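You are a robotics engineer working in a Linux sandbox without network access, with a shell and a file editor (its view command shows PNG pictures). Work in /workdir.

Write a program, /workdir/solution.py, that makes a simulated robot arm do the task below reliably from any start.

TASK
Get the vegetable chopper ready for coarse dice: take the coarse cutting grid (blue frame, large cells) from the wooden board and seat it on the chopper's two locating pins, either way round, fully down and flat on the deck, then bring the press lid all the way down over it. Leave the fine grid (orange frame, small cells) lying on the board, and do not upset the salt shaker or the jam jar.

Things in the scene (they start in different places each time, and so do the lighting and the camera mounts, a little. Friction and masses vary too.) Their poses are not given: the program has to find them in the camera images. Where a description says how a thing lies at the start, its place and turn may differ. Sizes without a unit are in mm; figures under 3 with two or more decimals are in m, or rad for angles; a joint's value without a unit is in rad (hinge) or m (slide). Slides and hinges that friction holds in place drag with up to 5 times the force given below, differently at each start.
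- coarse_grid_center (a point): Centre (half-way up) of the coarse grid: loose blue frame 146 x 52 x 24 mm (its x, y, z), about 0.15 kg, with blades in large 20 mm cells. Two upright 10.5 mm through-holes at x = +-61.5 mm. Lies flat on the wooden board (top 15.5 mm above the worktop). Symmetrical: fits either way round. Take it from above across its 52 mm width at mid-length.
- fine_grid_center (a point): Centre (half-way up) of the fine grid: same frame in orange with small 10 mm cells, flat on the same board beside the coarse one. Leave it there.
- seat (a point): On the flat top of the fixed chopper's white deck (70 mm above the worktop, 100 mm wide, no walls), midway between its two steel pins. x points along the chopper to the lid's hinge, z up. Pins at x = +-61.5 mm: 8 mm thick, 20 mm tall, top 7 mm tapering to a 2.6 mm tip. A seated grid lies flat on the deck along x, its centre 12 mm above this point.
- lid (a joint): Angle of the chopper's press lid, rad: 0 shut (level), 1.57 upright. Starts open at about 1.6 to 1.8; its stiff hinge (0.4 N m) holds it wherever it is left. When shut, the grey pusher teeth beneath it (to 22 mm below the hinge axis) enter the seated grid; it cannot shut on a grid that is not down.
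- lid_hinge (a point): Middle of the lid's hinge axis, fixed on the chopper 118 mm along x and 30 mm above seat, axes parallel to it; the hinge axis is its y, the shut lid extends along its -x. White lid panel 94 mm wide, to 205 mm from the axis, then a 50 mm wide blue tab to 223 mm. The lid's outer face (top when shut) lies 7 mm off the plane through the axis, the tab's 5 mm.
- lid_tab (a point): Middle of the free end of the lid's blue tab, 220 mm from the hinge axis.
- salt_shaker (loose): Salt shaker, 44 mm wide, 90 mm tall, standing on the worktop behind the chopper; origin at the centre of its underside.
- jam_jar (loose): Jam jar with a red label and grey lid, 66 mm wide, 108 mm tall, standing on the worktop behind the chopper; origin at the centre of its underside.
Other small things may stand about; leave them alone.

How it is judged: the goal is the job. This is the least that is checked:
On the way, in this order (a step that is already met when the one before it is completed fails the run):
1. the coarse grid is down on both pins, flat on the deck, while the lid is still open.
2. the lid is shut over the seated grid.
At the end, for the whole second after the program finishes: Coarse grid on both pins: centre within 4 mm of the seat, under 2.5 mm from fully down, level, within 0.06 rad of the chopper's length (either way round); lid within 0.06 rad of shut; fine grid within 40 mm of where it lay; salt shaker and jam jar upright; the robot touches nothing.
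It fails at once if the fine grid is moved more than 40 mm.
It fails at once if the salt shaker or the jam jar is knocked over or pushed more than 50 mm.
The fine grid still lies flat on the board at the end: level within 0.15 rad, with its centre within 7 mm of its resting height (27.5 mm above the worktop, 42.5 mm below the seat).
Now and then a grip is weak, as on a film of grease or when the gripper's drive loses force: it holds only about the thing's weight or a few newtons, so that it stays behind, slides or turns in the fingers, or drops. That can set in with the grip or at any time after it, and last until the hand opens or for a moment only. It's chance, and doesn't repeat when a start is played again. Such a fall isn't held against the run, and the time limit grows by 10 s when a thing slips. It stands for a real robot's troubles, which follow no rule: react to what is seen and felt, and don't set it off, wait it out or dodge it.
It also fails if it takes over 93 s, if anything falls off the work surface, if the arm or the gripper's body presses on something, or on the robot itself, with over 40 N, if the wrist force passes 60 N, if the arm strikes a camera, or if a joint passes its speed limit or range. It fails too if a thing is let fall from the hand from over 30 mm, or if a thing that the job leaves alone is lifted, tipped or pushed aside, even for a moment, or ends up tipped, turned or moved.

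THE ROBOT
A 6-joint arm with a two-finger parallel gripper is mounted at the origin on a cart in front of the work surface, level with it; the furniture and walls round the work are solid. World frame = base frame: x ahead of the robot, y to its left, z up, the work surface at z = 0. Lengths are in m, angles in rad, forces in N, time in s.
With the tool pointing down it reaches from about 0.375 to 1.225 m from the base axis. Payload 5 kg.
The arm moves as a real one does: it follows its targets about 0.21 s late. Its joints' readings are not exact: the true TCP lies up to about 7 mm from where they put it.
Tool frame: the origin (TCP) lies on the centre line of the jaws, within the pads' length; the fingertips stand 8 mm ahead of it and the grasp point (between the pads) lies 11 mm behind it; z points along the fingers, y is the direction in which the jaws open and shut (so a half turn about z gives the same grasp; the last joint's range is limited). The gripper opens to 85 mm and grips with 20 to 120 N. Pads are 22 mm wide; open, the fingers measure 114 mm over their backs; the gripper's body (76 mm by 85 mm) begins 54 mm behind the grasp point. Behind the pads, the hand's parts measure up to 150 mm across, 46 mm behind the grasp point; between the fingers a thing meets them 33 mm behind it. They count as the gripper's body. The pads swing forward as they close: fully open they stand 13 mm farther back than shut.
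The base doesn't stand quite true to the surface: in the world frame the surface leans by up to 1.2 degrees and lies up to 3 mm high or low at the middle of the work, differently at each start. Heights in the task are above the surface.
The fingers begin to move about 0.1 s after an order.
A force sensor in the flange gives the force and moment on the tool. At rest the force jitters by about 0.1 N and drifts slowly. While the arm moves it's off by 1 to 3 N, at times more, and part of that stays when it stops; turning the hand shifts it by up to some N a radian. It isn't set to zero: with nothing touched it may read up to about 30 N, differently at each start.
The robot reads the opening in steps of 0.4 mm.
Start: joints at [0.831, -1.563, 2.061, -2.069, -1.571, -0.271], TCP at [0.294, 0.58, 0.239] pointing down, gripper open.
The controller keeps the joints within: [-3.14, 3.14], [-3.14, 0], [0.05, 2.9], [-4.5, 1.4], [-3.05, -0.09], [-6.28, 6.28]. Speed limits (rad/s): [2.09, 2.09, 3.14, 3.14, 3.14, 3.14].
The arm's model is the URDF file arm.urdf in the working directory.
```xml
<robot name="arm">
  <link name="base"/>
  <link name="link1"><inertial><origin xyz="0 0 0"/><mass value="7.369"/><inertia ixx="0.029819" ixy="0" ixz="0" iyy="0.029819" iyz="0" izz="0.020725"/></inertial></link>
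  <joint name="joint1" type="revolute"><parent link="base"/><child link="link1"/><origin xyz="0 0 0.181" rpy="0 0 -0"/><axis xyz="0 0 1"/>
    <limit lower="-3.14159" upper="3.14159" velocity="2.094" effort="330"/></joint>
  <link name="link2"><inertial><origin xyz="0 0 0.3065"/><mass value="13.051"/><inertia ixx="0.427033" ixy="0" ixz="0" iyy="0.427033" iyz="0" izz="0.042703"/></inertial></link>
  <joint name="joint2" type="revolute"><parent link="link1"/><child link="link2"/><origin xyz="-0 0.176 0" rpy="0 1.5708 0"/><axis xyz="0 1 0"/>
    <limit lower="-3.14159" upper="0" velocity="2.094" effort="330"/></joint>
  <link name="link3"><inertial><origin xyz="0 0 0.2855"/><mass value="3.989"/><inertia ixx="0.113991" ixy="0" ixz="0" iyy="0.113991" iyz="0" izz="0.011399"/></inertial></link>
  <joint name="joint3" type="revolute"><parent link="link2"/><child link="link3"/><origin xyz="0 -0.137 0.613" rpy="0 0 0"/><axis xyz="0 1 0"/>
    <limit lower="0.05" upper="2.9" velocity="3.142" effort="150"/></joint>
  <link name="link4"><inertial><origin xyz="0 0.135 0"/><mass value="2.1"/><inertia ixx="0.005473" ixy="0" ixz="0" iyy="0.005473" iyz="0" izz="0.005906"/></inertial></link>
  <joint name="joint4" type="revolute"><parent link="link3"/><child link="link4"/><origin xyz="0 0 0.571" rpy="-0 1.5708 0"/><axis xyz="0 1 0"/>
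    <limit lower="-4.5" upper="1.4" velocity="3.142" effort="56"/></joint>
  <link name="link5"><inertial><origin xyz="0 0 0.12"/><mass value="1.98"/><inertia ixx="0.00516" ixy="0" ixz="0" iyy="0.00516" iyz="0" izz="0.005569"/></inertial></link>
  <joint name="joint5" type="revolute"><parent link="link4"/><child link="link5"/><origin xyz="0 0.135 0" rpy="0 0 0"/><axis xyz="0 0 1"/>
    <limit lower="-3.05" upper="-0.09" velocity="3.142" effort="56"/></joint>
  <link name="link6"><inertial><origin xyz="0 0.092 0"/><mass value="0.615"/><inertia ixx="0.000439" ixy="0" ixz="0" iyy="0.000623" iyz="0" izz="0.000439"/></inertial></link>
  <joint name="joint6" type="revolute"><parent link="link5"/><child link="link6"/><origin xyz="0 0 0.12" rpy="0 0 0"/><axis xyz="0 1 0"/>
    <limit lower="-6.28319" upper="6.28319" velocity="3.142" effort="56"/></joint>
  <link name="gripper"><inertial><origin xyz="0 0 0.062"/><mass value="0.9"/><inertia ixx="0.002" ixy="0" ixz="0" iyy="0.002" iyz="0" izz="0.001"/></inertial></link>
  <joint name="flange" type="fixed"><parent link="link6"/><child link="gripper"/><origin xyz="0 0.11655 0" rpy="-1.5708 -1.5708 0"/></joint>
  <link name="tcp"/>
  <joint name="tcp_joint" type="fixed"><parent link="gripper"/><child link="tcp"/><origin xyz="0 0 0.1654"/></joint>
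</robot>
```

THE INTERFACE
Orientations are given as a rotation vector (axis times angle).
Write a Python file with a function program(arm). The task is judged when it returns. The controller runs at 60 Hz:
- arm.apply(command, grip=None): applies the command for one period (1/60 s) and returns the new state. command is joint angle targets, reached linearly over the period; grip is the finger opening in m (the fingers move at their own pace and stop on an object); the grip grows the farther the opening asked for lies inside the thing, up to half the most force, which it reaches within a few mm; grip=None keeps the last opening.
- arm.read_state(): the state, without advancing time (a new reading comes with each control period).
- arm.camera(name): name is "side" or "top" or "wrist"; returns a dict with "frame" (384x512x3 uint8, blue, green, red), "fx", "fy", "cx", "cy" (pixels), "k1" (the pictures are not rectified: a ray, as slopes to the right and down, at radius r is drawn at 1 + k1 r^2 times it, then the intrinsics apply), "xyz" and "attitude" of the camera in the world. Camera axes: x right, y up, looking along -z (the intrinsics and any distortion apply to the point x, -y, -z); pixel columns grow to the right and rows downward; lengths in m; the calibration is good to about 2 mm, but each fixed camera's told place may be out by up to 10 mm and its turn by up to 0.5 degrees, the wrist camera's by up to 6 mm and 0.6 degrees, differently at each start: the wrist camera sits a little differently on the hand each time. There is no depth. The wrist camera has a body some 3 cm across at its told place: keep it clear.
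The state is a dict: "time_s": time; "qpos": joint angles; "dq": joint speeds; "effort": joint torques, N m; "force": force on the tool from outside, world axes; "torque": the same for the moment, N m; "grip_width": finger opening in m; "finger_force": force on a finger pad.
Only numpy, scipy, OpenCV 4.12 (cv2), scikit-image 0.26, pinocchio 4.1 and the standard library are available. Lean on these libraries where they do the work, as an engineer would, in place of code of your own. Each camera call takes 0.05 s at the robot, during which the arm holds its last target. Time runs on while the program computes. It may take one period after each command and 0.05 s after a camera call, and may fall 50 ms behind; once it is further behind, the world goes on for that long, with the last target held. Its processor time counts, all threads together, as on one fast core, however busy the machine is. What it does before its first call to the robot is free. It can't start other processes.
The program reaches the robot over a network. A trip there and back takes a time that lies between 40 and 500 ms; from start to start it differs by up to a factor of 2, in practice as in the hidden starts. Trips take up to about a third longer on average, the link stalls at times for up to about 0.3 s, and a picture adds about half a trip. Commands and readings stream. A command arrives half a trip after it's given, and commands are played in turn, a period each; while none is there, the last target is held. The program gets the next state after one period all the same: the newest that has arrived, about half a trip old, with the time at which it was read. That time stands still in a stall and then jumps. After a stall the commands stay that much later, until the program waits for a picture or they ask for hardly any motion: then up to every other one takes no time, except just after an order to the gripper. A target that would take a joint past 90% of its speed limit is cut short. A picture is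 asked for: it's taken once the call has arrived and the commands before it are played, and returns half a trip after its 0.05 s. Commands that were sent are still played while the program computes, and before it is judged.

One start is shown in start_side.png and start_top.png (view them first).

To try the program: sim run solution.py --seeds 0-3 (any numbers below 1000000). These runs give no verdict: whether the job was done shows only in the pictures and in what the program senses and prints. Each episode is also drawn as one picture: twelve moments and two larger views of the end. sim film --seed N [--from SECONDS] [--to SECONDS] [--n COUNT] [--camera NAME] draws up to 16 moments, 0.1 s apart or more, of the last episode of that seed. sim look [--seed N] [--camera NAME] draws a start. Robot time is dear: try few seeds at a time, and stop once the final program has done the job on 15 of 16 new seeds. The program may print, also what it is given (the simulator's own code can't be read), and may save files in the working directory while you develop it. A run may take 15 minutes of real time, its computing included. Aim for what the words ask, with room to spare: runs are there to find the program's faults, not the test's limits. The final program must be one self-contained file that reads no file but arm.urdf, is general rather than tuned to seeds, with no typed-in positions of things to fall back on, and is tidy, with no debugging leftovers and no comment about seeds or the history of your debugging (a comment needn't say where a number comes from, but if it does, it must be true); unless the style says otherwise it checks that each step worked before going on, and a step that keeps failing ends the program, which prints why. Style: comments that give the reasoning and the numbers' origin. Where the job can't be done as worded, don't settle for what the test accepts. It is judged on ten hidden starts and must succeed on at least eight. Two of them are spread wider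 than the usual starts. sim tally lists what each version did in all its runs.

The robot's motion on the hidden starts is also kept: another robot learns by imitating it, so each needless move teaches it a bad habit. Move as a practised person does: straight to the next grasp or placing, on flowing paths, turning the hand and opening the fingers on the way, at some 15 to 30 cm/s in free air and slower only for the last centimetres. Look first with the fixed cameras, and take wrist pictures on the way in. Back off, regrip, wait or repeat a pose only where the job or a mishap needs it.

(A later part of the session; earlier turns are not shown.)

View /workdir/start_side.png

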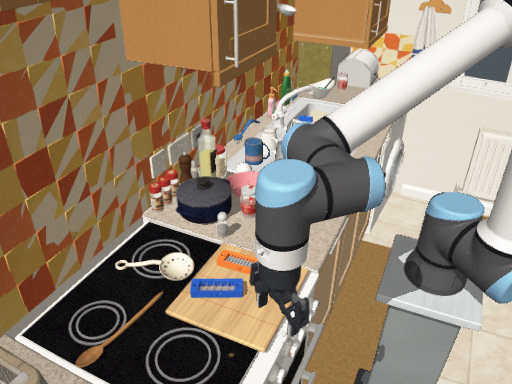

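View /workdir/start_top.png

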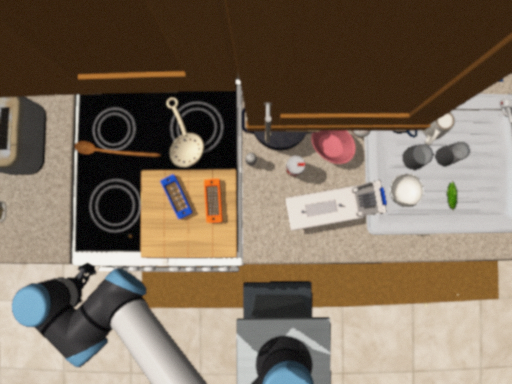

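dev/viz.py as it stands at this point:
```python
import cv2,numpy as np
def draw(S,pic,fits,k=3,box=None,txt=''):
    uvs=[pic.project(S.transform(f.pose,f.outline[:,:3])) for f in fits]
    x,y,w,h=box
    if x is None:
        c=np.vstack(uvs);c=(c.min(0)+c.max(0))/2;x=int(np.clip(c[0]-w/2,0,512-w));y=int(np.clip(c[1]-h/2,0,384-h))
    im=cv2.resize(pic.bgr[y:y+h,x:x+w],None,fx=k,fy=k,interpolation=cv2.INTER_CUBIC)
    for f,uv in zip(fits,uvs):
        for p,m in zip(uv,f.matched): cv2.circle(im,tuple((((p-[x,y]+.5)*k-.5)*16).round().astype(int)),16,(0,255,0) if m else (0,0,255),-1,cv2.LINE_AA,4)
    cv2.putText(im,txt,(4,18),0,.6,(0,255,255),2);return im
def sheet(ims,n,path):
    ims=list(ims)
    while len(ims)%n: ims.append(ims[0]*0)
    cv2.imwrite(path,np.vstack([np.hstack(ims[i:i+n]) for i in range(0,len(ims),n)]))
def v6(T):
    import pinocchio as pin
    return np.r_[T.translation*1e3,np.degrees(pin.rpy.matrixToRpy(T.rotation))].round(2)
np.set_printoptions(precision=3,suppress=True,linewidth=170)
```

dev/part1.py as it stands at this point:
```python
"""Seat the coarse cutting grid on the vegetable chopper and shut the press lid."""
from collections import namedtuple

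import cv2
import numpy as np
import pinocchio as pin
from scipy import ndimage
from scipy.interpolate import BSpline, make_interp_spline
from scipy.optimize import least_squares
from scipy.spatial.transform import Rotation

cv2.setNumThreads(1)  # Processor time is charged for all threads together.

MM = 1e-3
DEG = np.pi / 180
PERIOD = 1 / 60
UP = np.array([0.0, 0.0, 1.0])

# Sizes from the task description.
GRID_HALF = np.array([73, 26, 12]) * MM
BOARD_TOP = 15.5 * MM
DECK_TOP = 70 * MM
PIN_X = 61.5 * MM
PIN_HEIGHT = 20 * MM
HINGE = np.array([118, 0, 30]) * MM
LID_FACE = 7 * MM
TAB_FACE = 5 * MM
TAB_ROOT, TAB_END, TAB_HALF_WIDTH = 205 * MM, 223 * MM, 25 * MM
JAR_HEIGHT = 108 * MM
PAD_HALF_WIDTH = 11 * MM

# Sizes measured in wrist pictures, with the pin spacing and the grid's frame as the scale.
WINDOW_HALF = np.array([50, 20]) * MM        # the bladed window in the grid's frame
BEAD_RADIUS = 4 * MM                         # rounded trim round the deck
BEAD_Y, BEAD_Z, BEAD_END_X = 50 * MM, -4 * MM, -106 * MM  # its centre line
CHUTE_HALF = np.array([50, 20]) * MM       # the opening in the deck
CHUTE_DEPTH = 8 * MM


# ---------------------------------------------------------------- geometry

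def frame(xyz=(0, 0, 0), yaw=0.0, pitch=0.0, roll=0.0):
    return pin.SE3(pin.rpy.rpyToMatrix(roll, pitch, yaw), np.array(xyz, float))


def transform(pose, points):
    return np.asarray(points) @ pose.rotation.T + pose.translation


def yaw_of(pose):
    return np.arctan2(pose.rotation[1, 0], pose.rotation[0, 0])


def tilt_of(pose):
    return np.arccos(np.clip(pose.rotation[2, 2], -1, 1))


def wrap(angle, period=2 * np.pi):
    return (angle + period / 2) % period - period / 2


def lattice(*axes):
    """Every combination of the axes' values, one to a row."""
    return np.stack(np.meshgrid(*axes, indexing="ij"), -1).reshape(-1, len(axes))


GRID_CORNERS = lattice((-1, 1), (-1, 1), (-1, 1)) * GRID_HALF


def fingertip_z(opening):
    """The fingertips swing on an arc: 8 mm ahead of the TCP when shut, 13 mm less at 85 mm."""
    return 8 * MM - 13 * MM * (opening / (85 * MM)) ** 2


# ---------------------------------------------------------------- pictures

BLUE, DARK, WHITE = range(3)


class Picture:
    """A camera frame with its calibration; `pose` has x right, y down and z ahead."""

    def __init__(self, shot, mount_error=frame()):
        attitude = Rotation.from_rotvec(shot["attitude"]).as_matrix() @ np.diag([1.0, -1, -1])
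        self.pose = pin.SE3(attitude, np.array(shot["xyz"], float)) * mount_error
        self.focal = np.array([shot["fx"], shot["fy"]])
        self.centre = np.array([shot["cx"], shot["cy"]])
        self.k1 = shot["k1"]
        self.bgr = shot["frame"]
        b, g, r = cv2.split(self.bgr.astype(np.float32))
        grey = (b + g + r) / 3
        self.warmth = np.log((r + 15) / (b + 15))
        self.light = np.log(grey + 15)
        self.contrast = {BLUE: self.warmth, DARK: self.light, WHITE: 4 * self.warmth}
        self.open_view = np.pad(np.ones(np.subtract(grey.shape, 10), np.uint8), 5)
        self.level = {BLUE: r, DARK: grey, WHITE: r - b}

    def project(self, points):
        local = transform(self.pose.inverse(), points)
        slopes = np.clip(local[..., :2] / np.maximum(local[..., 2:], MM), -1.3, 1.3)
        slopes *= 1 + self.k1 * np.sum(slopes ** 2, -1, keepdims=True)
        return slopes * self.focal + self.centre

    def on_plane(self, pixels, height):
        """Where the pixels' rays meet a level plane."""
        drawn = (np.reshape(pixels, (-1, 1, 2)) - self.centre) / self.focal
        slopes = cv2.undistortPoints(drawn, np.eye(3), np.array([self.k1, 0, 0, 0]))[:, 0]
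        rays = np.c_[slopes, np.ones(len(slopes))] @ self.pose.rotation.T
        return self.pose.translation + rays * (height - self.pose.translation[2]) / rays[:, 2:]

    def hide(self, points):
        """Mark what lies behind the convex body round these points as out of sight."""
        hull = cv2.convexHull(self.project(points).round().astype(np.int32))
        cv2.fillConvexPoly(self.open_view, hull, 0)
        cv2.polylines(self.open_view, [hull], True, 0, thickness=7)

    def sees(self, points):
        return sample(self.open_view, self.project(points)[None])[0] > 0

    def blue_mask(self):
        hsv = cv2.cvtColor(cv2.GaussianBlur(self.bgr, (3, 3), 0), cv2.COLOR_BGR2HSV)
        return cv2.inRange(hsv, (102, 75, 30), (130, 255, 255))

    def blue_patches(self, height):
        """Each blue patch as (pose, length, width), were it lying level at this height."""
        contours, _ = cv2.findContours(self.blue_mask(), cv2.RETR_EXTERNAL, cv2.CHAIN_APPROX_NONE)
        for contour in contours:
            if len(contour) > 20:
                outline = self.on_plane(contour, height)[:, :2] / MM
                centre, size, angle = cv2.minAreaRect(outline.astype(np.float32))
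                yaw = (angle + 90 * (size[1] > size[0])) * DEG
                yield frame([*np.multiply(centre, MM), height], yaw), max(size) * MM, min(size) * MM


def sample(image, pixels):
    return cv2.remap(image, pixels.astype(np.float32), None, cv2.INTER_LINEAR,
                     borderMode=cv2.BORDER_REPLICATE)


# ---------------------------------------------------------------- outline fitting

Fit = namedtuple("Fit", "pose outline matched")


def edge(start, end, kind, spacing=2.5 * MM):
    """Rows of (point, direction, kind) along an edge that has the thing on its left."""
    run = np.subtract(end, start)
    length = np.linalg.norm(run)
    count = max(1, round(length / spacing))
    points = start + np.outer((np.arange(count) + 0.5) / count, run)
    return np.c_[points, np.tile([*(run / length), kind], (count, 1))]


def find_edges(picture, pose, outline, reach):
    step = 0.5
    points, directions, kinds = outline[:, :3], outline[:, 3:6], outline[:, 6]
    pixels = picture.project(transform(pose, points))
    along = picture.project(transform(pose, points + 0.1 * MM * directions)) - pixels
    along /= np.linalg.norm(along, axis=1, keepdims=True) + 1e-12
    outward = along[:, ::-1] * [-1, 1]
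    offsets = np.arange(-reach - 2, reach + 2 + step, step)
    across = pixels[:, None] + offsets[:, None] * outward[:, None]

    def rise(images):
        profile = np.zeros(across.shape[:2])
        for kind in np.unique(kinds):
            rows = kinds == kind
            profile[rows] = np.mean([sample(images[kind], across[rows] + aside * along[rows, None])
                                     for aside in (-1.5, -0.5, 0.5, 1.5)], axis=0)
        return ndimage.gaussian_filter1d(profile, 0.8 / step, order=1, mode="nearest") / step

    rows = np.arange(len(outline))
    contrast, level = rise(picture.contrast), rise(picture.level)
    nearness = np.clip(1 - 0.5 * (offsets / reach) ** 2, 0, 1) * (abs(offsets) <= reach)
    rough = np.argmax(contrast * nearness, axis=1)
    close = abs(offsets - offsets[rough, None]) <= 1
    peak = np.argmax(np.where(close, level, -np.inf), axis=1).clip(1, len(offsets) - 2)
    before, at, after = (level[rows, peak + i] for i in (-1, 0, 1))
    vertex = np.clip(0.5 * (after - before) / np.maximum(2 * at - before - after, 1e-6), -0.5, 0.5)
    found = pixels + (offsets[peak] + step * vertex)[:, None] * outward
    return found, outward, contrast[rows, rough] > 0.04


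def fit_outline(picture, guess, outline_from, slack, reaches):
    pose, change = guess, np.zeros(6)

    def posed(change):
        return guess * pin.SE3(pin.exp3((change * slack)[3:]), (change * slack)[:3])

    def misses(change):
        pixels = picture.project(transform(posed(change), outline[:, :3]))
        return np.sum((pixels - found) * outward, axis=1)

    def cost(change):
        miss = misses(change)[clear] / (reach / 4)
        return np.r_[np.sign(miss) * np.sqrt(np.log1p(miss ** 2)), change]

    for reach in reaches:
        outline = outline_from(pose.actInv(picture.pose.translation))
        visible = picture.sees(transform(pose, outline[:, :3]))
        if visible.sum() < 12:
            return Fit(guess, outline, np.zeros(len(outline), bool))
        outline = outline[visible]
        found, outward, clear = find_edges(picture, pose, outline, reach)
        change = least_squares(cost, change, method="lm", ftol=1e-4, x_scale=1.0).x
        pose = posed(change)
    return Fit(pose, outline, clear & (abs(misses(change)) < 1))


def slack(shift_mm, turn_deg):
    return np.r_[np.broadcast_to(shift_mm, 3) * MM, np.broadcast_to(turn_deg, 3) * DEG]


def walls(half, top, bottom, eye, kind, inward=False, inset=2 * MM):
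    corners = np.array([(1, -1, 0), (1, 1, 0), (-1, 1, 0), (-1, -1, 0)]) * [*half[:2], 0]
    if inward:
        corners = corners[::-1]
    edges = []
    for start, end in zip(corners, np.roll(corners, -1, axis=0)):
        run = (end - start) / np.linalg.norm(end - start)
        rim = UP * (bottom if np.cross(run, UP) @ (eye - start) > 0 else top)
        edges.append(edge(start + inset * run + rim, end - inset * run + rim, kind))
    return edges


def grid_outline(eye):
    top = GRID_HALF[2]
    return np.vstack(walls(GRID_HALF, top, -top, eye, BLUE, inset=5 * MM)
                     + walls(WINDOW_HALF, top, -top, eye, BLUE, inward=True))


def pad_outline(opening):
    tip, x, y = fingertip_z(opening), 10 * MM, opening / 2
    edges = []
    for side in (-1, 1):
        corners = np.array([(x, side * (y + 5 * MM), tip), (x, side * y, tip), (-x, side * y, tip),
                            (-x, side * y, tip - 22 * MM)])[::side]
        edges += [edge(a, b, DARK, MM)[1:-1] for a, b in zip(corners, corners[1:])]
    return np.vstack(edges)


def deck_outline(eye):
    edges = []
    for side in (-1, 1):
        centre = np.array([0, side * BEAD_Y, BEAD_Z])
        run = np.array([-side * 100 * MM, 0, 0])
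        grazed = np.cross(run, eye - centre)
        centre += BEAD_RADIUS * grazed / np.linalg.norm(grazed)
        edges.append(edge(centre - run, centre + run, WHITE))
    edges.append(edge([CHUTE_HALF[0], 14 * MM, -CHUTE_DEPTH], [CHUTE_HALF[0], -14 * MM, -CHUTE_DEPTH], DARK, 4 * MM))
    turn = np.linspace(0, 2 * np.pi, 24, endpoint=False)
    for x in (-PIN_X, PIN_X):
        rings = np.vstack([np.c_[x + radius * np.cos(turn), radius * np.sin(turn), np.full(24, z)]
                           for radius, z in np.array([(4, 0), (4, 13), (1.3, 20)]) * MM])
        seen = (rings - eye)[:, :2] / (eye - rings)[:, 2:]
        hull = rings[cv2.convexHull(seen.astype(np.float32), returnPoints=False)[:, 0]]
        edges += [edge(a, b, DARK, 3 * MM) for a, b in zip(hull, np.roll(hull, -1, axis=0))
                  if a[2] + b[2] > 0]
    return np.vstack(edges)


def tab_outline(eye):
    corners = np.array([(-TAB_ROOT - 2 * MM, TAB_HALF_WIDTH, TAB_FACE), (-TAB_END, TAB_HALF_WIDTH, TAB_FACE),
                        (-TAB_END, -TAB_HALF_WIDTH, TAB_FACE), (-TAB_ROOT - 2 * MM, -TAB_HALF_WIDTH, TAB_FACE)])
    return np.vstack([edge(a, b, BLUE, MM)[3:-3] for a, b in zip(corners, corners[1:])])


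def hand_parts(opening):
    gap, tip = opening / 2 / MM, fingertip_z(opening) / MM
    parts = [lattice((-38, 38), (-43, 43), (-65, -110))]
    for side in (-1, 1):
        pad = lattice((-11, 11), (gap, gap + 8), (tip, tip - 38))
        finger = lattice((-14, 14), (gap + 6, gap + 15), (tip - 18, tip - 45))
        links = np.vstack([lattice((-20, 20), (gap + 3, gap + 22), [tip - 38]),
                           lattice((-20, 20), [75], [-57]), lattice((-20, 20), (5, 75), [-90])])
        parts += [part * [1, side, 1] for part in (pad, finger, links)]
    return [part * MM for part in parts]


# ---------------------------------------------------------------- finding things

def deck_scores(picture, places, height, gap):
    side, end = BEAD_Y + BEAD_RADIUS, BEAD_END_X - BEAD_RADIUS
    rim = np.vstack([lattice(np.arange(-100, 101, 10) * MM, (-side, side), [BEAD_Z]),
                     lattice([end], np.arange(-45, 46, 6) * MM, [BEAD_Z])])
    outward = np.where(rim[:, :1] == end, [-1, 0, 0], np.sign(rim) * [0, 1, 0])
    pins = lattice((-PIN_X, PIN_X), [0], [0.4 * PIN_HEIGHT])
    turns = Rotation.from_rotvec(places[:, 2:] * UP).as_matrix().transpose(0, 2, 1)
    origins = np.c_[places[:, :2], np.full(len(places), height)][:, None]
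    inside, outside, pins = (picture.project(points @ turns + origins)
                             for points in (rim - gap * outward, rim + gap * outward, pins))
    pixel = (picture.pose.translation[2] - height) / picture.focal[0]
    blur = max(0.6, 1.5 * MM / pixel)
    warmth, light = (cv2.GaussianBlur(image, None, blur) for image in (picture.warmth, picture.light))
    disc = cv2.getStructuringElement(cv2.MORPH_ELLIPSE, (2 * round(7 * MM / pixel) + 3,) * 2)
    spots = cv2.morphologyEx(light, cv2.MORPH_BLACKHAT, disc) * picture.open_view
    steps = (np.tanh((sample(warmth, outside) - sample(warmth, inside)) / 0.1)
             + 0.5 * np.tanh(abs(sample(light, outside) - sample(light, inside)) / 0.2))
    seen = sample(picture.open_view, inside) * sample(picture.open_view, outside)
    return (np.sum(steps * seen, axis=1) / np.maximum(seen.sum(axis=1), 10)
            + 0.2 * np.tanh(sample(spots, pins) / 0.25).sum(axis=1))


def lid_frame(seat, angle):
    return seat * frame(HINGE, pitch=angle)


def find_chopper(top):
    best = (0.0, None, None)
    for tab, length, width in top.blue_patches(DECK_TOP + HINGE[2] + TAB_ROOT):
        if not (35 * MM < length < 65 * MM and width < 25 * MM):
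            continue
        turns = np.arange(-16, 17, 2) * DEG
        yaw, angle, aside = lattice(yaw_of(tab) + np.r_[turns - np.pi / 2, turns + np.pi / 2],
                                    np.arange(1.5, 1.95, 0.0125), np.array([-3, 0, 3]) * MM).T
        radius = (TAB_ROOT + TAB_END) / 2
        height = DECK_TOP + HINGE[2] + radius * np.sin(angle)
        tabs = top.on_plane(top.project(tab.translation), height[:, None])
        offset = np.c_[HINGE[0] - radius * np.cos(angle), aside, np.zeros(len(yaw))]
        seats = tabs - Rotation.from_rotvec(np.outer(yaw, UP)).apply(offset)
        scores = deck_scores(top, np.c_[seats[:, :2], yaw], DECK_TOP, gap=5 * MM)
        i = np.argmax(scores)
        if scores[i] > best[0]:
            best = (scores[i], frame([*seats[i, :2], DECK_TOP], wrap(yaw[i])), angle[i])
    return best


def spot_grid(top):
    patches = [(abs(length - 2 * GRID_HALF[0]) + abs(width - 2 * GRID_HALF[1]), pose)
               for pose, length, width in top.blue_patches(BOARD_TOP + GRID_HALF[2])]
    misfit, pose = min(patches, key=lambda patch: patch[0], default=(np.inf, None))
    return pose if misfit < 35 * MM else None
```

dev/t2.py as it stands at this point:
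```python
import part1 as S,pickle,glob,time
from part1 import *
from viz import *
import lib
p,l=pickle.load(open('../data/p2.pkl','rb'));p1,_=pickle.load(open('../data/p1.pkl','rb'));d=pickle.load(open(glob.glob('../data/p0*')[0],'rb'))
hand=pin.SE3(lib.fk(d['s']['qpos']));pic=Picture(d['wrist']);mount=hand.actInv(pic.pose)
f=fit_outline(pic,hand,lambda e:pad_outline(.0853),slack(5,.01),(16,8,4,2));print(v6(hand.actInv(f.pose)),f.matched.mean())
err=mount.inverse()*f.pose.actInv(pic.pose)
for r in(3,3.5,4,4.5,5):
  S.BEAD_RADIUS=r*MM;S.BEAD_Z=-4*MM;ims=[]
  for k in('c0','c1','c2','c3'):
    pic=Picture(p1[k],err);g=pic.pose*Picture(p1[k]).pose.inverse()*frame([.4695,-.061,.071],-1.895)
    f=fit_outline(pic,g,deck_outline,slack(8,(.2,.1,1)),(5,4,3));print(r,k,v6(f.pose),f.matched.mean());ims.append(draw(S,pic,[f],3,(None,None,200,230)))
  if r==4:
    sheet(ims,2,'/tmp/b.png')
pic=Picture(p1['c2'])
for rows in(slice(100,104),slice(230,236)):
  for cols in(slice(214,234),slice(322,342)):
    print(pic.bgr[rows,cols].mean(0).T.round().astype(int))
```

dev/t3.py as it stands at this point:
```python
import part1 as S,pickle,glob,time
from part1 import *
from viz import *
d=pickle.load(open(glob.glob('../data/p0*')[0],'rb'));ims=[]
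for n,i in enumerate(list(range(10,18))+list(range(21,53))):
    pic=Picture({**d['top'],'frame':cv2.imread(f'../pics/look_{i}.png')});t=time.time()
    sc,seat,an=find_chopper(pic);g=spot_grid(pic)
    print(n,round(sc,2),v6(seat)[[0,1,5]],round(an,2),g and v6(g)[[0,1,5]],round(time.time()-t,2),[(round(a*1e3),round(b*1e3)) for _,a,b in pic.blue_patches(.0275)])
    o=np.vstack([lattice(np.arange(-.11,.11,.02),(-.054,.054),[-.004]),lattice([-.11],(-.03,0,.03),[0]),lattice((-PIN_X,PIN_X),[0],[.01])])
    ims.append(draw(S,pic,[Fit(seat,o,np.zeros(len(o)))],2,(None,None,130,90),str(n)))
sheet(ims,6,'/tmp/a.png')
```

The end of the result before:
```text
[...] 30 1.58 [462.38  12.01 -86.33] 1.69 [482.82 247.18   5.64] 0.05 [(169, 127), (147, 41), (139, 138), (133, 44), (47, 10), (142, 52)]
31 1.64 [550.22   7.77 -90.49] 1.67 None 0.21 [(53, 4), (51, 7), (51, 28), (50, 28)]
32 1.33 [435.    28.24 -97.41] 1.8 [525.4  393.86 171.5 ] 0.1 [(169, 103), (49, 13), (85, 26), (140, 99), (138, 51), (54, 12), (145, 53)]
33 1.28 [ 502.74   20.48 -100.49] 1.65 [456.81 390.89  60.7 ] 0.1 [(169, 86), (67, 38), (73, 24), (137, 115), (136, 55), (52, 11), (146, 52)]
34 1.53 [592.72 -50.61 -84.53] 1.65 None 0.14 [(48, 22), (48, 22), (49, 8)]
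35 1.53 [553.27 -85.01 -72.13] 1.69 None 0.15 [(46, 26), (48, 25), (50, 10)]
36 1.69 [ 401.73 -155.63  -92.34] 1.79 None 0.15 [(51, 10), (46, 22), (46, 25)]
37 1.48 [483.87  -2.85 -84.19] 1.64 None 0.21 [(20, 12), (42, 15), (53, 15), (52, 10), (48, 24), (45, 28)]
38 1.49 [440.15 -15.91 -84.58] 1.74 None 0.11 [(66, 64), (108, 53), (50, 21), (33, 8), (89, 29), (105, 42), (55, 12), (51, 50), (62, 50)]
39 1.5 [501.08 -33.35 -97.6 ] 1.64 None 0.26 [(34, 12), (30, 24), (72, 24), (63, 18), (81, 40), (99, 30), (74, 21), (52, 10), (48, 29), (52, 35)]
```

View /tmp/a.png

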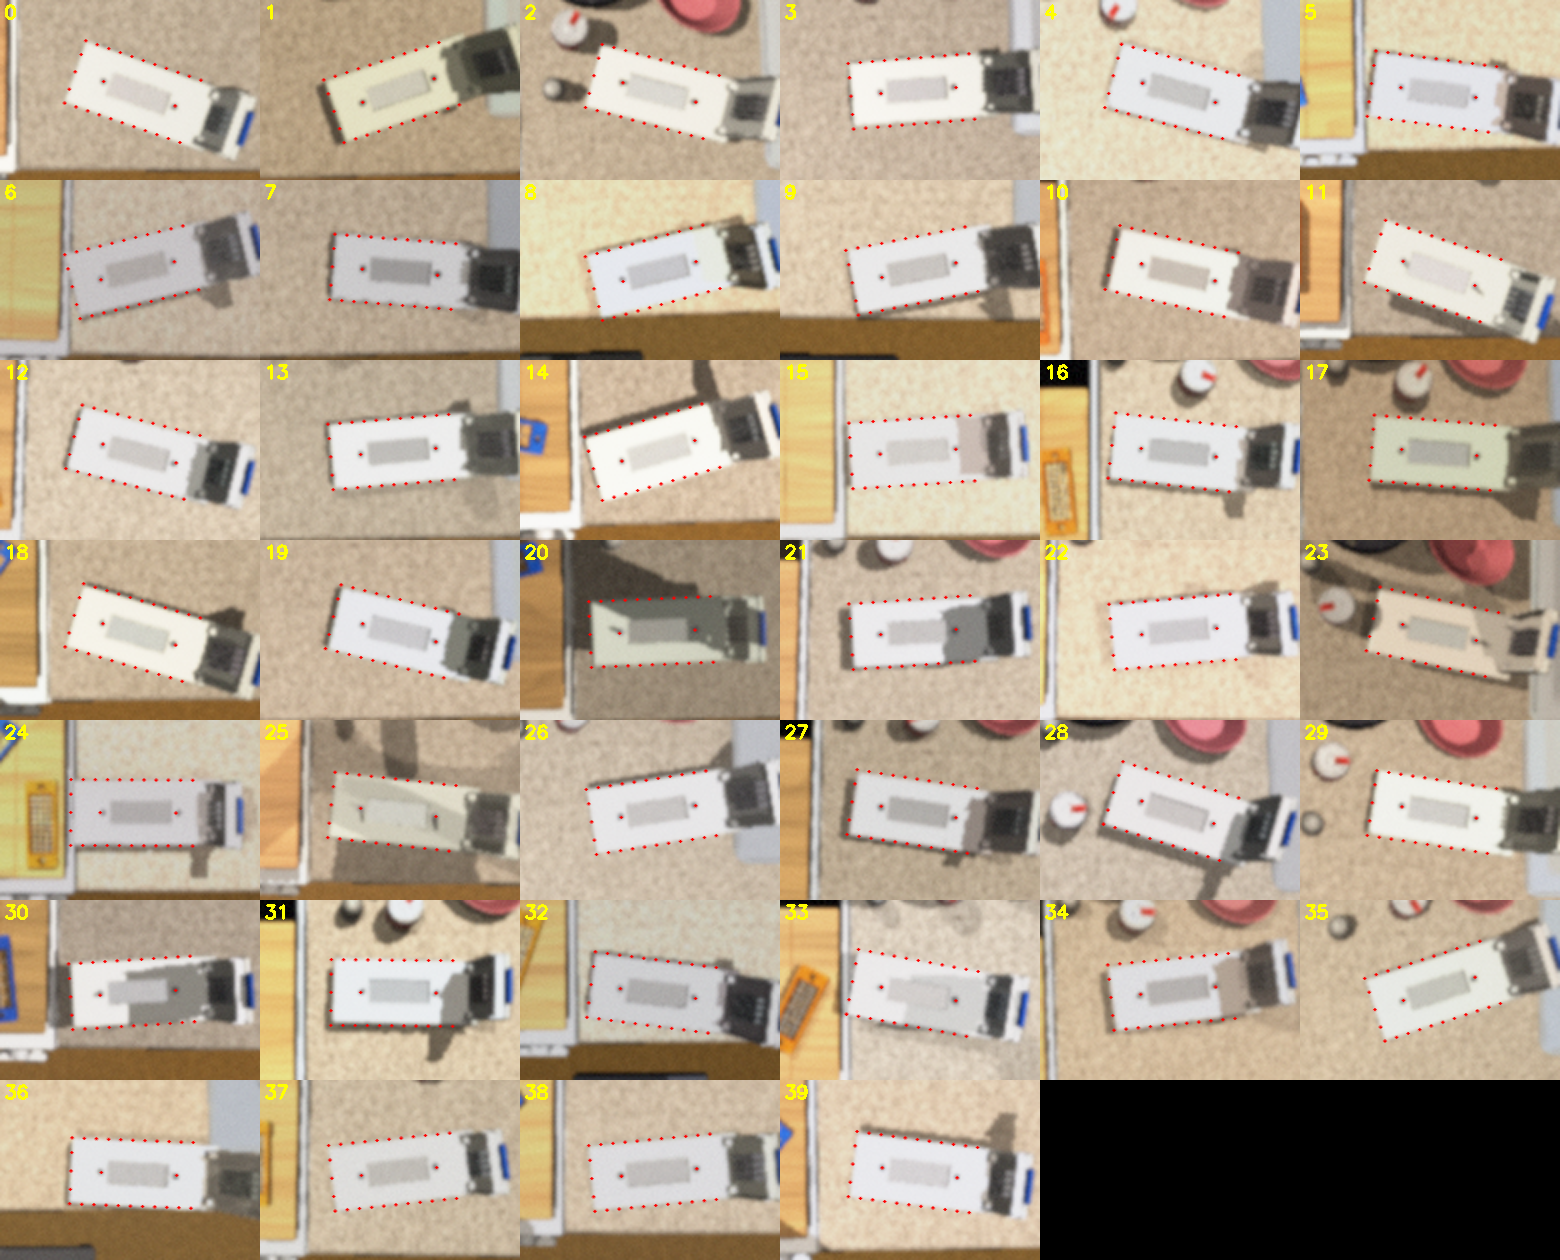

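```bash
cd /workdir/dev; python3 - <<'E'
s=open('part1.py').read()
s=s.replace("from collections import namedtuple\n","from collections import namedtuple\nfrom itertools import combinations\n").replace("from scipy.interpolate import BSpline, make_interp_spline\n","from scipy.interpolate import BPoly\n")
a=s.index("    def blue_mask"); b=s.index("def sample")
s=s[:a]+'''    def blue_patches(self, height):
        hsv = cv2.cvtColor(cv2.GaussianBlur(self.bgr, (3, 3), 0), cv2.COLOR_BGR2HSV)
        blue = cv2.inRange(hsv, (103, 70, 35), (132, 255, 255)) * self.open_view
        contours, _ = cv2.findContours(blue, cv2.RETR_EXTERNAL, cv2.CHAIN_APPROX_NONE)
        outlines = [self.on_plane(cv2.convexHull(contour), height)[:, :2] / MM
                    for contour in sorted(contours, key=len)[-20:] if len(contour) > 20]
        for outline in outlines + [np.vstack(pair) for pair in combinations(outlines, 2)]:
            centre, size, angle = cv2.minAreaRect(outline.astype(np.float32))
            yaw = (angle + 90 * (size[1] > size[0])) * DEG
            yield frame([*np.multiply(centre, MM), height], yaw), max(size) * MM, min(size) * MM


'''+s[b:]
s=s[:s.index("def spot_grid")]+'''def spot_grid(picture, height):
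    ring = np.vstack(walls(np.ones(2), 0, 0, UP, BLUE, inset=0.3, spacing=0.15))[:, :3]
    best, best_score = None, 0.45
    for pose, length, width in picture.blue_patches(height + GRID_HALF[2] / 2):
        if not (115 * MM < length < 200 * MM and 2 < length / max(width, MM) < 3.6):
            continue
        window, rim, around = (
            sample(picture.warmth, picture.project(transform(pose, ring * [length * x, width * y, 0]))[None])
            for x, y in ((0.2, 0.15), (0.45, 0.43), (0.56, 0.66)))
        score = min(np.tanh((side - rim) / 0.4).mean() for side in (window, around))
        if score > best_score:
            best, best_score = pose * frame(-UP * GRID_HALF[2] / 2), score
    spot_grid.score = best_score
    return best


def grid_quality(fit):
    at_end = abs(fit.outline[:, 0]) > GRID_HALF[0] - MM
    if fit.matched[at_end].sum() < 8 or fit.matched.sum() < 50:
        return 0.0
    return fit.matched.mean()


def fit_grid(picture, guesses, freedom):
    best, best_quality = None, 0.6
    for guess in guesses:
        fit = fit_outline(picture, guess, grid_outline, freedom, (14, 8, 4, 2))
        if grid_quality(fit) > best_quality:
            best, best_quality = fit.pose, grid_quality(fit)
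        if best_quality > 0.8:
            break
    return best


def find_lying_grid(picture, heights):
    guesses = (spot_grid(picture, height) for height in heights)
    return fit_grid(picture, (guess for guess in guesses if guess is not None), slack(15, (3, 6, 6)))


def find_held_grid(picture, expected):
    guesses = (expected * frame([slide, 0, 0], pitch=turn * DEG)
               for slide in (0, -12 * MM, 12 * MM) for turn in (0, -15, 15, -30, 30, -45, 45))
    return fit_grid(picture, guesses, slack((10, 2, 8), (0.7, 8, 0.7)))


def find_seat(picture, rough):
    steps = np.arange(-24, 25, 2) * MM
    places = lattice(steps, steps, np.array([-2, 0, 2]) * DEG) + [*rough.translation[:2], yaw_of(rough)]
    x, y, yaw = places[np.argmax(deck_scores(picture, places, rough.translation[2], gap=3 * MM))]
    fit = fit_outline(picture, frame([x, y, rough.translation[2]], yaw), deck_outline,
                      slack(6, (0.15, 0.15, 2)), (6, 3, 2))
    return fit.pose
'''
s=s.replace("inward=False, inset=2 * MM):","inward=False, inset=2 * MM, spacing=2.5 * MM):").replace("end - inset * run + rim, kind))","end - inset * run + rim, kind, spacing))")
open('part1.py','w').write(s)
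E
sed -i 's/g=spot_grid(pic)/g=spot_grid(pic,.0275)/; s/,\[(round(a\*1e3).*$/,spot_grid.score)/' t3.py
sed -i 's/ims.append(draw(S,pic,\[Fit(seat,o,np.zeros(len(o)))\],2,(None,None,130,90),str(n)))/ims.append(draw(S,pic,[Fit(g,GRID_CORNERS,np.ones(8))],2,(None,None,70,70),str(n)))/; s/sheet(ims,6/sheet(ims,10/' t3.py; python3 t3.py
cat > part2.py <<'E'


# ---------------------------------------------------------------- the robot

FREE, NEAR, SLOW = 0.26, 0.12, 0.045  # m/s
TURN_RATE = 1.3  # rad/s
POINT_DOWN = frame(roll=np.pi)

Leg = namedtuple("Leg", "to speed grip", defaults=(FREE, None))


class GiveUp(Exception):
    """The job cannot go on; the message says why."""


class Mishap(Exception):
    """The grid is out of the hand but not seated; `near` is a pose close to where it lies."""

    def __init__(self, what, near):
        super().__init__(what)
        self.near = near


def hand_pose(waypoint):
    return frame(waypoint[:3], *waypoint[3:]) * POINT_DOWN


def raised(waypoint, by):
    return waypoint + np.r_[by * UP, 0, 0, 0]


def bend(start, corner, end, speed=FREE, grip=None):
    curve = BPoly(np.array([start, corner, end])[:, None], [0, 1])
    return [Leg(point, speed, grip) for point in curve(np.linspace(0, 1, 13)[1:])]


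class Robot:
    def __init__(self, arm):
        self.model = pin.buildModelFromUrdf("arm.urdf")
        self.data = self.model.createData()
        self.tcp = self.model.getFrameId("tcp")
        self.arm = arm
        self.states = [arm.read_state()]
        self.joints = np.array(self.state["qpos"])
        self.target = np.zeros(6)
        self.target = self.waypoint(self.forward(self.joints))

    @property
    def state(self):
        return self.states[-1]

    def forward(self, joints):
        pin.framesForwardKinematics(self.model, self.data, np.asarray(joints))
        return self.data.oMf[self.tcp].copy()

    def waypoint(self, pose):
        roll, pitch, yaw = pin.rpy.matrixToRpy((pose * POINT_DOWN).rotation)
        return np.r_[pose.translation, self.target[3] + wrap(yaw - self.target[3]), pitch, roll]

    def step(self, waypoint, grip=None):
        goal, joints = hand_pose(waypoint), self.joints.copy()
        for _ in range(3):
            error = pin.log6(self.forward(joints).actInv(goal)).vector
            jacobian = pin.computeFrameJacobian(self.model, self.data, joints, self.tcp, pin.LOCAL)
            joints += np.linalg.solve(jacobian, error)
        if (np.any(joints < self.model.lowerPositionLimit + 0.02)
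                or np.any(joints > self.model.upperPositionLimit - 0.02)
                or np.any(abs(joints - self.joints) > 0.9 * PERIOD * self.model.velocityLimit)):
            raise GiveUp("the path is beyond the arm's joints")
        self.joints, self.target = joints, waypoint
        self.states.append(self.arm.apply(joints, grip))

    def move(self, legs, stop_if=None):
        points = np.array([self.target] + [leg.to for leg in legs])
        spans = np.diff(points, axis=0)
        durations = np.maximum(np.linalg.norm(spans[:, :3], axis=1) / [leg.speed for leg in legs],
                               np.linalg.norm(spans[:, 3:], axis=1) / TURN_RATE)
        arrivals = np.r_[0, np.cumsum(durations)]
        times = np.arange(-0.2, arrivals[-1] + 0.2 + PERIOD, PERIOD)
        window = np.hanning(round(0.4 / PERIOD) + 1)
        path = np.transpose([np.interp(times, arrivals, column) for column in points.T])
        path = ndimage.convolve1d(path, window / window.sum(), axis=0, mode="nearest")
        time, pace, braking = times[0], 1.0, False
        while time < times[-1] and pace > 0:
            time += pace * PERIOD
            leg = legs[np.searchsorted(arrivals[1:-1], time)]
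            self.step(np.array([np.interp(time, times, column) for column in path.T]), leg.grip)
            braking = braking or bool(stop_if and stop_if())
            pace -= braking * PERIOD / 0.2
        return not braking

    def wait(self, done, timeout, grip=None):
        for _ in range(round(timeout / PERIOD)):
            self.step(self.target, grip)
            if done():
                return True
        return False

    def arrived(self):
        return np.linalg.norm(self.forward(self.state["qpos"]).translation - self.target[:3]) < 0.7 * MM

    def force(self):
        return np.mean([state["force"] for state in self.states[-4:]], axis=0)


# ---------------------------------------------------------------- the job

LEAN = -10 * DEG
GRASP = frame(UP * MM, pitch=LEAN) * POINT_DOWN
OPEN, GRIP = 68 * MM, 51 * MM
GRID_HEIGHTS = np.array([BOARD_TOP, DECK_TOP, 0]) + GRID_HALF[2]
CARRY_HEIGHT = JAR_HEIGHT + GRID_HALF[2] + 30 * MM
RELEASE_GAP = 2.5 * MM
PUSH_RADIUS = 195 * MM
WRIST_REACH = 0.58


class Job:
    def __init__(self, arm):
        self.robot = Robot(arm)

    def run(self):
        grid = self.survey()
        for attempt in range(4):
            try:
                self.pick(grid, searching=attempt > 0)
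                self.place()
                break
            except Mishap as mishap:
                print(f"Mishap: {mishap}.")
                grid = mishap.near
        else:
            raise GiveUp("the grid was not seated in four tries")
        self.shut_lid()

    def survey(self):
        robot = self.robot
        top = Picture(robot.arm.camera("top"))
        score, self.seat, self.lid_angle = find_chopper(top)
        grid = spot_grid(top, GRID_HEIGHTS[0])
        if score < 0.8 or grid is None:
            raise GiveUp("the top camera does not show both the chopper and the coarse grid")
        wrist = Picture(robot.arm.camera("wrist"))
        hand = robot.forward(robot.state["qpos"])
        pads = pad_outline(robot.state["grip_width"])
        fit = fit_outline(wrist, hand, lambda eye: pads, slack(5, 0.01), (16, 8, 4, 2))
        self.mount = (fit.pose if fit.matched.mean() > 0.7 else hand).actInv(wrist.pose)
        self.mount_error = hand.actInv(wrist.pose).actInv(self.mount)
        return grid

    def look(self):
        picture = Picture(self.robot.arm.camera("wrist"), self.mount_error)
        self.robot.states.append(self.robot.arm.read_state())
        hand = picture.pose * self.mount.inverse()
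        for part in hand_parts(self.robot.state["grip_width"]):
            picture.hide(transform(hand, part))
        return picture, hand

    def grasp_on(self, grid):
        start = self.robot.target[3]
        options = [self.robot.waypoint(grid * frame(yaw=turn) * GRASP) for turn in (0, np.pi)]
        return min(options, key=lambda w: abs(w[3] - start) + abs(w[3] - yaw_of(self.seat)))

    def pick(self, rough, searching):
        robot = self.robot
        robot.move([Leg(raised(self.grasp_on(rough), 90 * MM), FREE, OPEN)])
        picture, _ = self.look()
        grid = find_lying_grid(picture, GRID_HEIGHTS)
        if grid is None:
            raise GiveUp("no grid")
        self.seat = frame((grid.translation - rough.translation) * [1, 1, 0]) * self.seat
        options = [robot.waypoint(grid * frame(yaw=turn) * GRASP) for turn in (0, np.pi)]
        grasp = min(options, key=lambda w: abs(w[3] - robot.target[3]))
        robot.move([Leg(raised(grasp, 50 * MM), 0.18), Leg(raised(grasp, 10 * MM), NEAR), Leg(grasp, SLOW)])
        self.close()

    def close(self):
        robot = self.robot
        if not robot.wait(lambda: robot.state["finger_force"] > 5, 1.5, GRIP):
            raise GiveUp("no grip")

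    def place(self):
        robot = self.robot
        view = robot.waypoint(self.seat * frame([-70 * MM, 0, CARRY_HEIGHT - DECK_TOP]) * GRASP)
        self.carry(view)
        picture, hand = self.look()
        grid = find_held_grid(picture, hand * GRASP.inverse())
        picture.hide(transform(grid, GRID_CORNERS))
        self.seat = find_seat(picture, self.seat)
        seated = self.seat * frame(UP * GRID_HALF[2])
        down = robot.waypoint(seated * frame(UP * RELEASE_GAP) * grid.actInv(hand))
        over = raised(down, PIN_HEIGHT + 12 * MM)
        robot.move(bend(robot.target, np.r_[over[:2], robot.target[2], over[3:]], over, NEAR) + [Leg(down, SLOW)])
        robot.wait(robot.arrived, 1.2)
        robot.wait(lambda: False, 0.4, OPEN)
        picture, hand = self.look()
        grid = find_held_grid(picture, seated)
        self.seat = frame(grid.translation - seated.translation) * self.seat

    def carry(self, view):
        robot = self.robot
        clear = raised(robot.target, 15 * MM)
        corner = np.r_[clear[:2], view[2], clear[3:]]
        level = corner + (view - corner) * min(1, 0.1 / np.linalg.norm((view - corner)[:2]))
        robot.move([Leg(clear, NEAR)] + bend(clear, corner, level) + [Leg(view)])

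    def at_lid(self, angle, radius=PUSH_RADIUS, gap=0.0):
        lid = lid_frame(self.seat, angle)
        point = transform(lid, [-radius, 0, LID_FACE + gap])
        waypoint = np.r_[point, self.robot.target[3] + wrap(yaw_of(self.seat) - self.robot.target[3]),
                         (10 * angle - 3) * DEG, 0]
        wrist_top = transform(hand_pose(waypoint), [0, 0, -0.34])
        waypoint[5] = -np.arcsin(max(0, wrist_top[0] - WRIST_REACH) / 0.34) * np.sin(waypoint[3])
        tips = lattice((-PAD_HALF_WIDTH, PAD_HALF_WIDTH), (-7 * MM, 7 * MM), [fingertip_z(0)])
        tips = tips @ hand_pose(waypoint).rotation.T @ lid.rotation
        waypoint[:3] -= lid.rotation @ (tips[np.argmin(tips[:, 2])] * [1, 0, 1])
        return waypoint

    def shut_lid(self):
        robot = self.robot
        clear = raised(robot.target, 30 * MM)
        above = self.at_lid(self.lid_angle, TAB_END + 25 * MM, -30 * MM)
        behind = self.at_lid(self.lid_angle, TAB_END, 25 * MM)
        touch = self.at_lid(self.lid_angle)
        legs = [Leg(clear, NEAR)]
        legs += bend(clear, np.r_[clear[:2], above[2], clear[3:5], above[5]], above, FREE, 0.0)
        legs += bend(above, self.at_lid(self.lid_angle, TAB_END + 25 * MM, 25 * MM), behind, 0.18)
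        legs += bend(behind, self.at_lid(self.lid_angle, gap=25 * MM), touch, NEAR)
        legs += [Leg(self.at_lid(angle), 0.2) for angle in np.linspace(self.lid_angle, 0.2, 30)[1:]]
        legs += [Leg(self.at_lid(angle), SLOW) for angle in (0.1, 0.03)]
        robot.move(legs)
        self.press()

    def press(self):
        pass


def program(arm):
    try:
        Job(arm).run()
        print("Done: the coarse grid is seated and the lid is shut.")
    except GiveUp as reason:
        print(f"Stopped: {reason}.")
E
cat > logger.py <<'E'

# ---- development logging
import pickle as _pk, os as _os
class _Arm:
    def __init__(s,a): s.a=a; s.log=[]; s.pics=[]; s.fits=[]; s.name=None
    def read_state(s): return s.a.read_state()
    def apply(s,q,grip=None):
        st=s.a.apply(q,grip); s.log.append((q.copy(),grip,st))
        if s.name: _pk.dump(('s',s.log[-1]),s.f); s.f.flush()
        return st
    def camera(s,n):
        c=s.a.camera(n); c['name']=n; c['s']=s.a.read_state(); c['i']=len(s.log); s.pics.append(c)
        if not s.name:
            s.name='data/%s_%05d.pkl'%(_TAG,int(abs(c['xyz'][0])*1e8)%100000); s.f=open(s.name,'wb'); print('LOG',s.name)
        _pk.dump(('p',c),s.f); s.f.flush()
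        return c
_program=program; _fit=fit_outline
def program(arm):
    A=_Arm(arm)
    def fit(pic,guess,o,*a):
        f=_fit(pic,guess,o,*a); _pk.dump(('f',(len(A.pics)-1,o.__name__,pic.pose.homogeneous,guess.homogeneous,f.pose.homogeneous,f.outline,f.matched,pic.open_view.copy())),A.f); return f
    globals()['fit_outline']=fit
    _program(A)
E
cat > x1.py <<'E'
_TAG='x1'
def _close(self):
    r=self.robot
    r.wait(lambda:False,.6,.054)
    for g in (53,52.5,52,51.5,51,50.5,50,49,51):
        r.wait(lambda:False,.9,g*MM); print(g,round(r.state['grip_width']*1e3,1),round(r.state['finger_force'],1))
Job.close=_close
def _press(self):
    r=self.robot; r.wait(r.arrived,1.2); f0=r.force()
    for i in range(700):
        r.step(raised(r.target,-MM/60))
        if r.force()[2]-f0[2]>10: break
    r.move([Leg(r.target+np.r_[-.05*self.seat.rotation[:,0]+.07*UP,0,0,0],NEAR)]); self.look()
Job.press=_press
E
cat part1.py part2.py x1.py logger.py > run.py; cd ..; sim run dev/run.py --seeds 0
```

View /tmp/a.png

```text
0 1.58 [ 472.87  -61.67 -108.94] 1.62 [461.1  392.34 151.28] 0.07 0.99586844
1 1.59 [ 521.15 -103.51  -72.05] 1.79 [540.19 349.83  50.24] 0.06 0.99037063
2 1.66 [ 596.22  -82.   -104.84] 1.72 [475.37 397.93  19.05] 0.06 0.9942307
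3 1.5 [ 541.16 -109.86  -86.92] 1.71 [525.91 447.05   3.06] 0.13 0.9887073
4 1.5 [ 523.89 -107.03 -104.82] 1.79 [437.05 415.84  43.24] 0.06 0.9900253
5 1.45 [451.47  25.29 -97.44] 1.79 [435.56 322.58 105.82] 0.18 0.97466797
6 1.26 [510.12  45.21 -77.06] 1.79 [474.9  366.62 129.35] 0.32 0.9614778
7 1.68 [513.3  -85.74 -94.63] 1.79 [564.73 290.82 129.17] 0.06 0.98827267
8 1.58 [429.16 -87.86 -77.  ] 1.66 [552.41 248.98  33.05] 0.17 0.9339111
9 1.61 [ 439.95 -113.02  -78.89] 1.76 [579.44 256.21 167.41] 0.11 0.9890304
10 1.59 [ 520.98   -8.26 -101.81] 1.77 [465.36 374.7   52.07] 0.16 0.9639914
11 1.52 [ 436.18    3.58 -108.72] 1.67 [523.39 372.24  19.75] 0.1 0.99659264
12 1.42 [ 509.81  -29.83 -104.53] 1.65 [479.44 364.95  46.96] 0.06 0.98125064
13 1.65 [ 521.71 -102.6   -85.41] 1.76 [557.54 277.84 148.6 ] 0.16 0.9738445
14 1.64 [459.08  17.94 -74.34] 1.77 [490.04 279.16  79.19] 0.06 0.9916885
15 1.29 [496.62  21.45 -86.36] 1.66 [472.75 343.5  165.32] 0.1 0.9719503
16 1.52 [567.41  11.04 -95.7 ] 1.74 [552.62 373.6   73.85] 0.22 0.9879005
17 1.66 [594.47 -78.3  -94.83] 1.84 None 0.11 0.45
seed 0: ran (4.98 s, 0.07 s of it while the program computed)
  peaks (forces smoothed over 0.04 s; joint_speed as a share of its limit): {'wrist_N': 1.01, 'joint_speed': 0.33}
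  printed:
    LOG data/x1_68141.pkl
    Stopped: no grid.
seed 0 drawn, picture: /workdir/pics/film_5_0.png
1 run
Traceback (most recent call last):
  File "/workdir/dev/t3.py", line 10, in <module>
    ims.append(draw(S,pic,[Fit(g,GRID_CORNERS,np.ones(8))],2,(None,None,70,70),str(n)))
               ~~~~^^^^^^^^^^^^^^^^^^^^^^^^^^^^^^^^^^^^^^^^^^^^^^^^^^^^^^^^^^^^^^^^^^^
  File "/workdir/dev/viz.py", line 3, in draw
    uvs=[pic.project(S.transform(f.pose,f.outline[:,:3])) for f in fits]
                     ~~~~~~~~~~~^^^^^^^^^^^^^^^^^^^^^^^^
  File "/workdir/dev/part1.py", line 48, in transform
    return np.asarray(points) @ pose.rotation.T + pose.translation
                                ^^^^^^^^^^^^^
AttributeError: 'NoneType' object has no attribute 'rotation'
```

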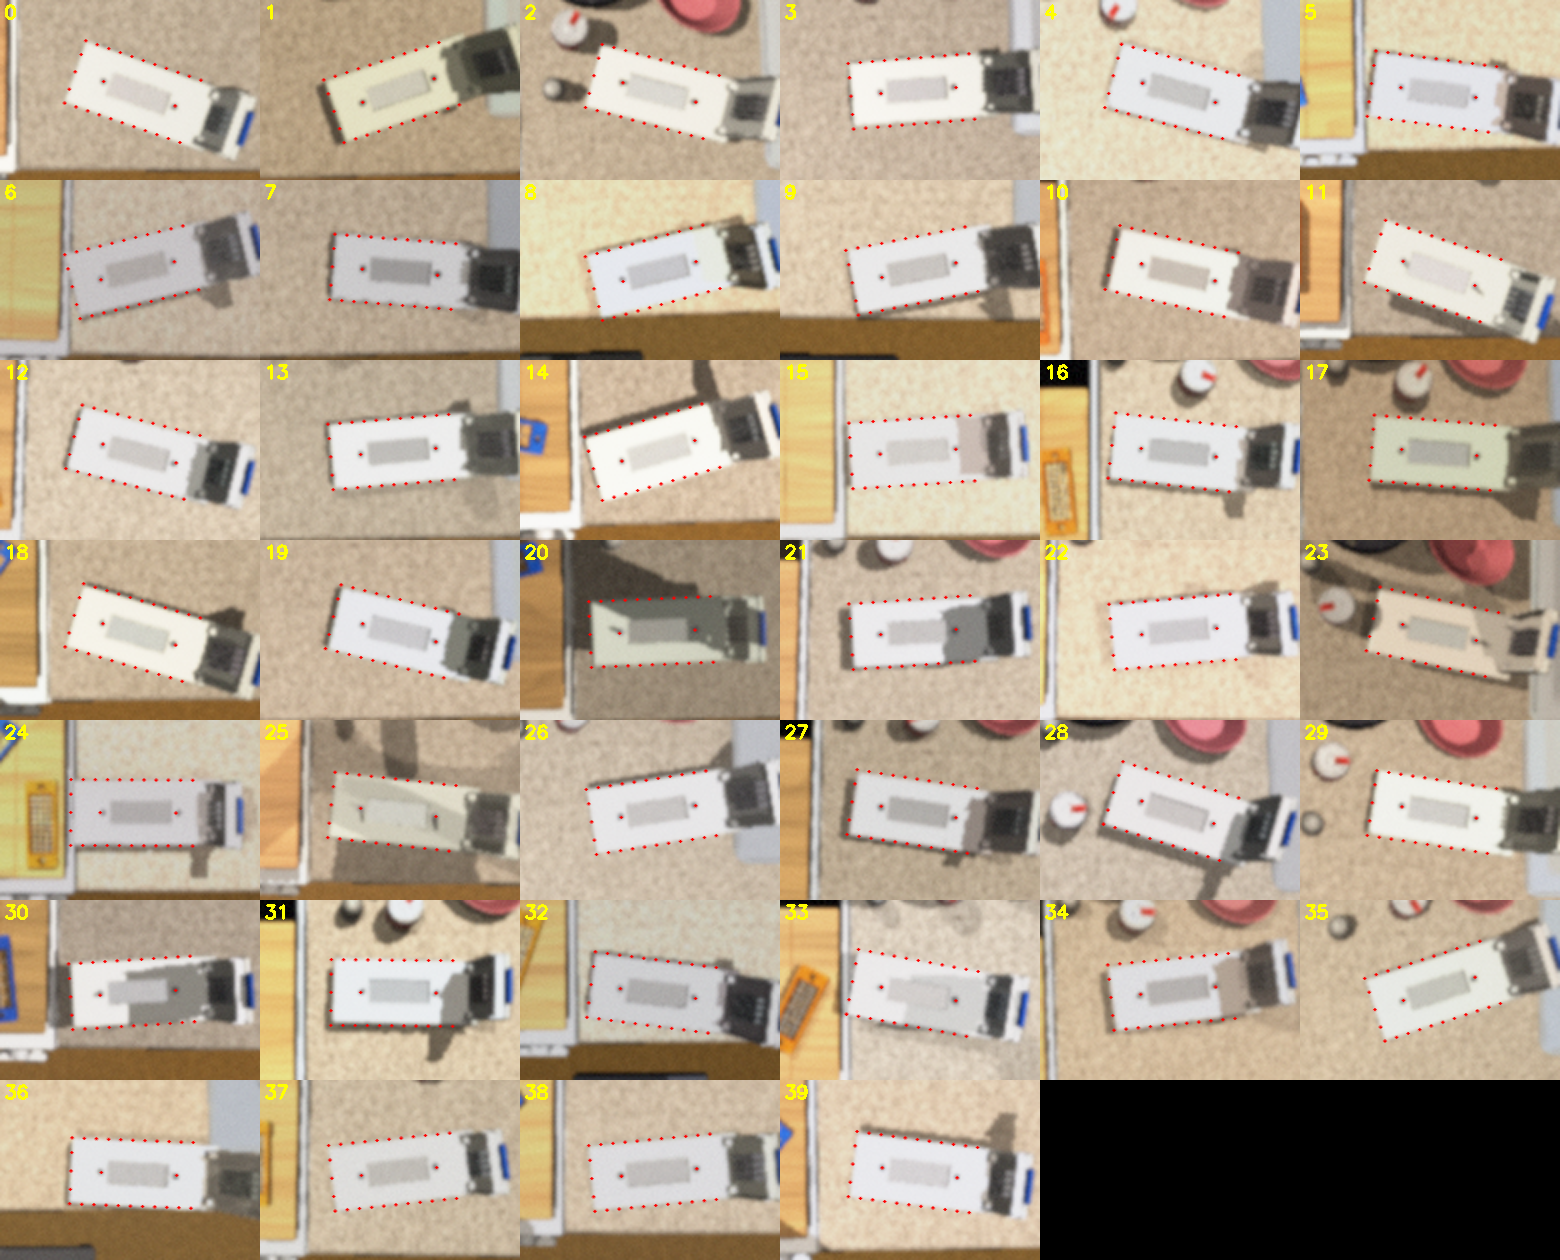

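```bash
cd /workdir/dev; cat > load.py <<'E'
import pickle
def load(p):
    o={'s':[],'p':[],'f':[]}
    with open(p,'rb') as f:
        try:
            while 1:
                k,v=pickle.load(f);o[k].append(v)
        except (EOFError,pickle.UnpicklingError): pass
    return o
E
cat > show.py <<'E'
import sys,part1 as S
from part1 import *
from viz import *
from load import load
ims=[]
for fn in sys.argv[2:]:
    o=load(fn)
    for i,c in enumerate(o['p']):
        if i<2: continue
        pic=Picture(c);fs=[]
        for j,n,P,g,p,ol,m,ov in o['f']:
            if j==i:
                pic.pose=pin.SE3(P);fs.append(Fit(pin.SE3(p),ol,m));pic.open_view=ov;print(fn[-9:-4],i,n,v6(pin.SE3(p)),'d',v6(pin.SE3(g).actInv(pin.SE3(p))),round(m.mean(),2),m.sum())
        pic.bgr=pic.bgr.copy();cv2.drawContours(pic.bgr,cv2.findContours(pic.open_view,cv2.RETR_LIST,1)[0],-1,(255,0,255))
        ims.append(draw(S,pic,fs,2,(180,40,220,330),fn[-9:-4]+' %d'%i))
sheet(ims,int(sys.argv[1]),'/tmp/b.png')
E
python3 show.py 1 ../data/x1_68141.pkl; python3 -c "
import cv2,numpy as np
np.set_printoptions(linewidth=200)
f=cv2.imread('../pics/look_30.png');h=cv2.cvtColor(cv2.GaussianBlur(f,(3,3),0),cv2.COLOR_BGR2HSV)
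print(h[162:174,219].T);print(h[185,212:234].T);print(h[201:212,218].T)"
```

View /tmp/b.png

```text
[[ 13   1 118 111 110 110 110 111 115 170  13  15]
 [110  42  65 127 152 156 153 142  93  37 102 127]
 [183 151 148 159 163 163 158 144 118 103 137 161]]
[[ 15  14  10 162 143   7  14  15  15  15  15  15  15  16  15  14   9 146 159  10  14  16]
 [147 130  87  36  39  73 128 143 141 137 132 132 138 143 140 120  68  31  36  87 131 144]
 [194 186 165 127 110 125 161 185 193 190 181 174 179 187 188 176 149 122 122 153 183 196]]
[[117 111 111 111 111 113 128  12  16  18  18]
 [ 68 127 144 145 141 113  44  83 130 139 141]
 [142 150 152 153 152 140 115 135 172 196 205]]
```

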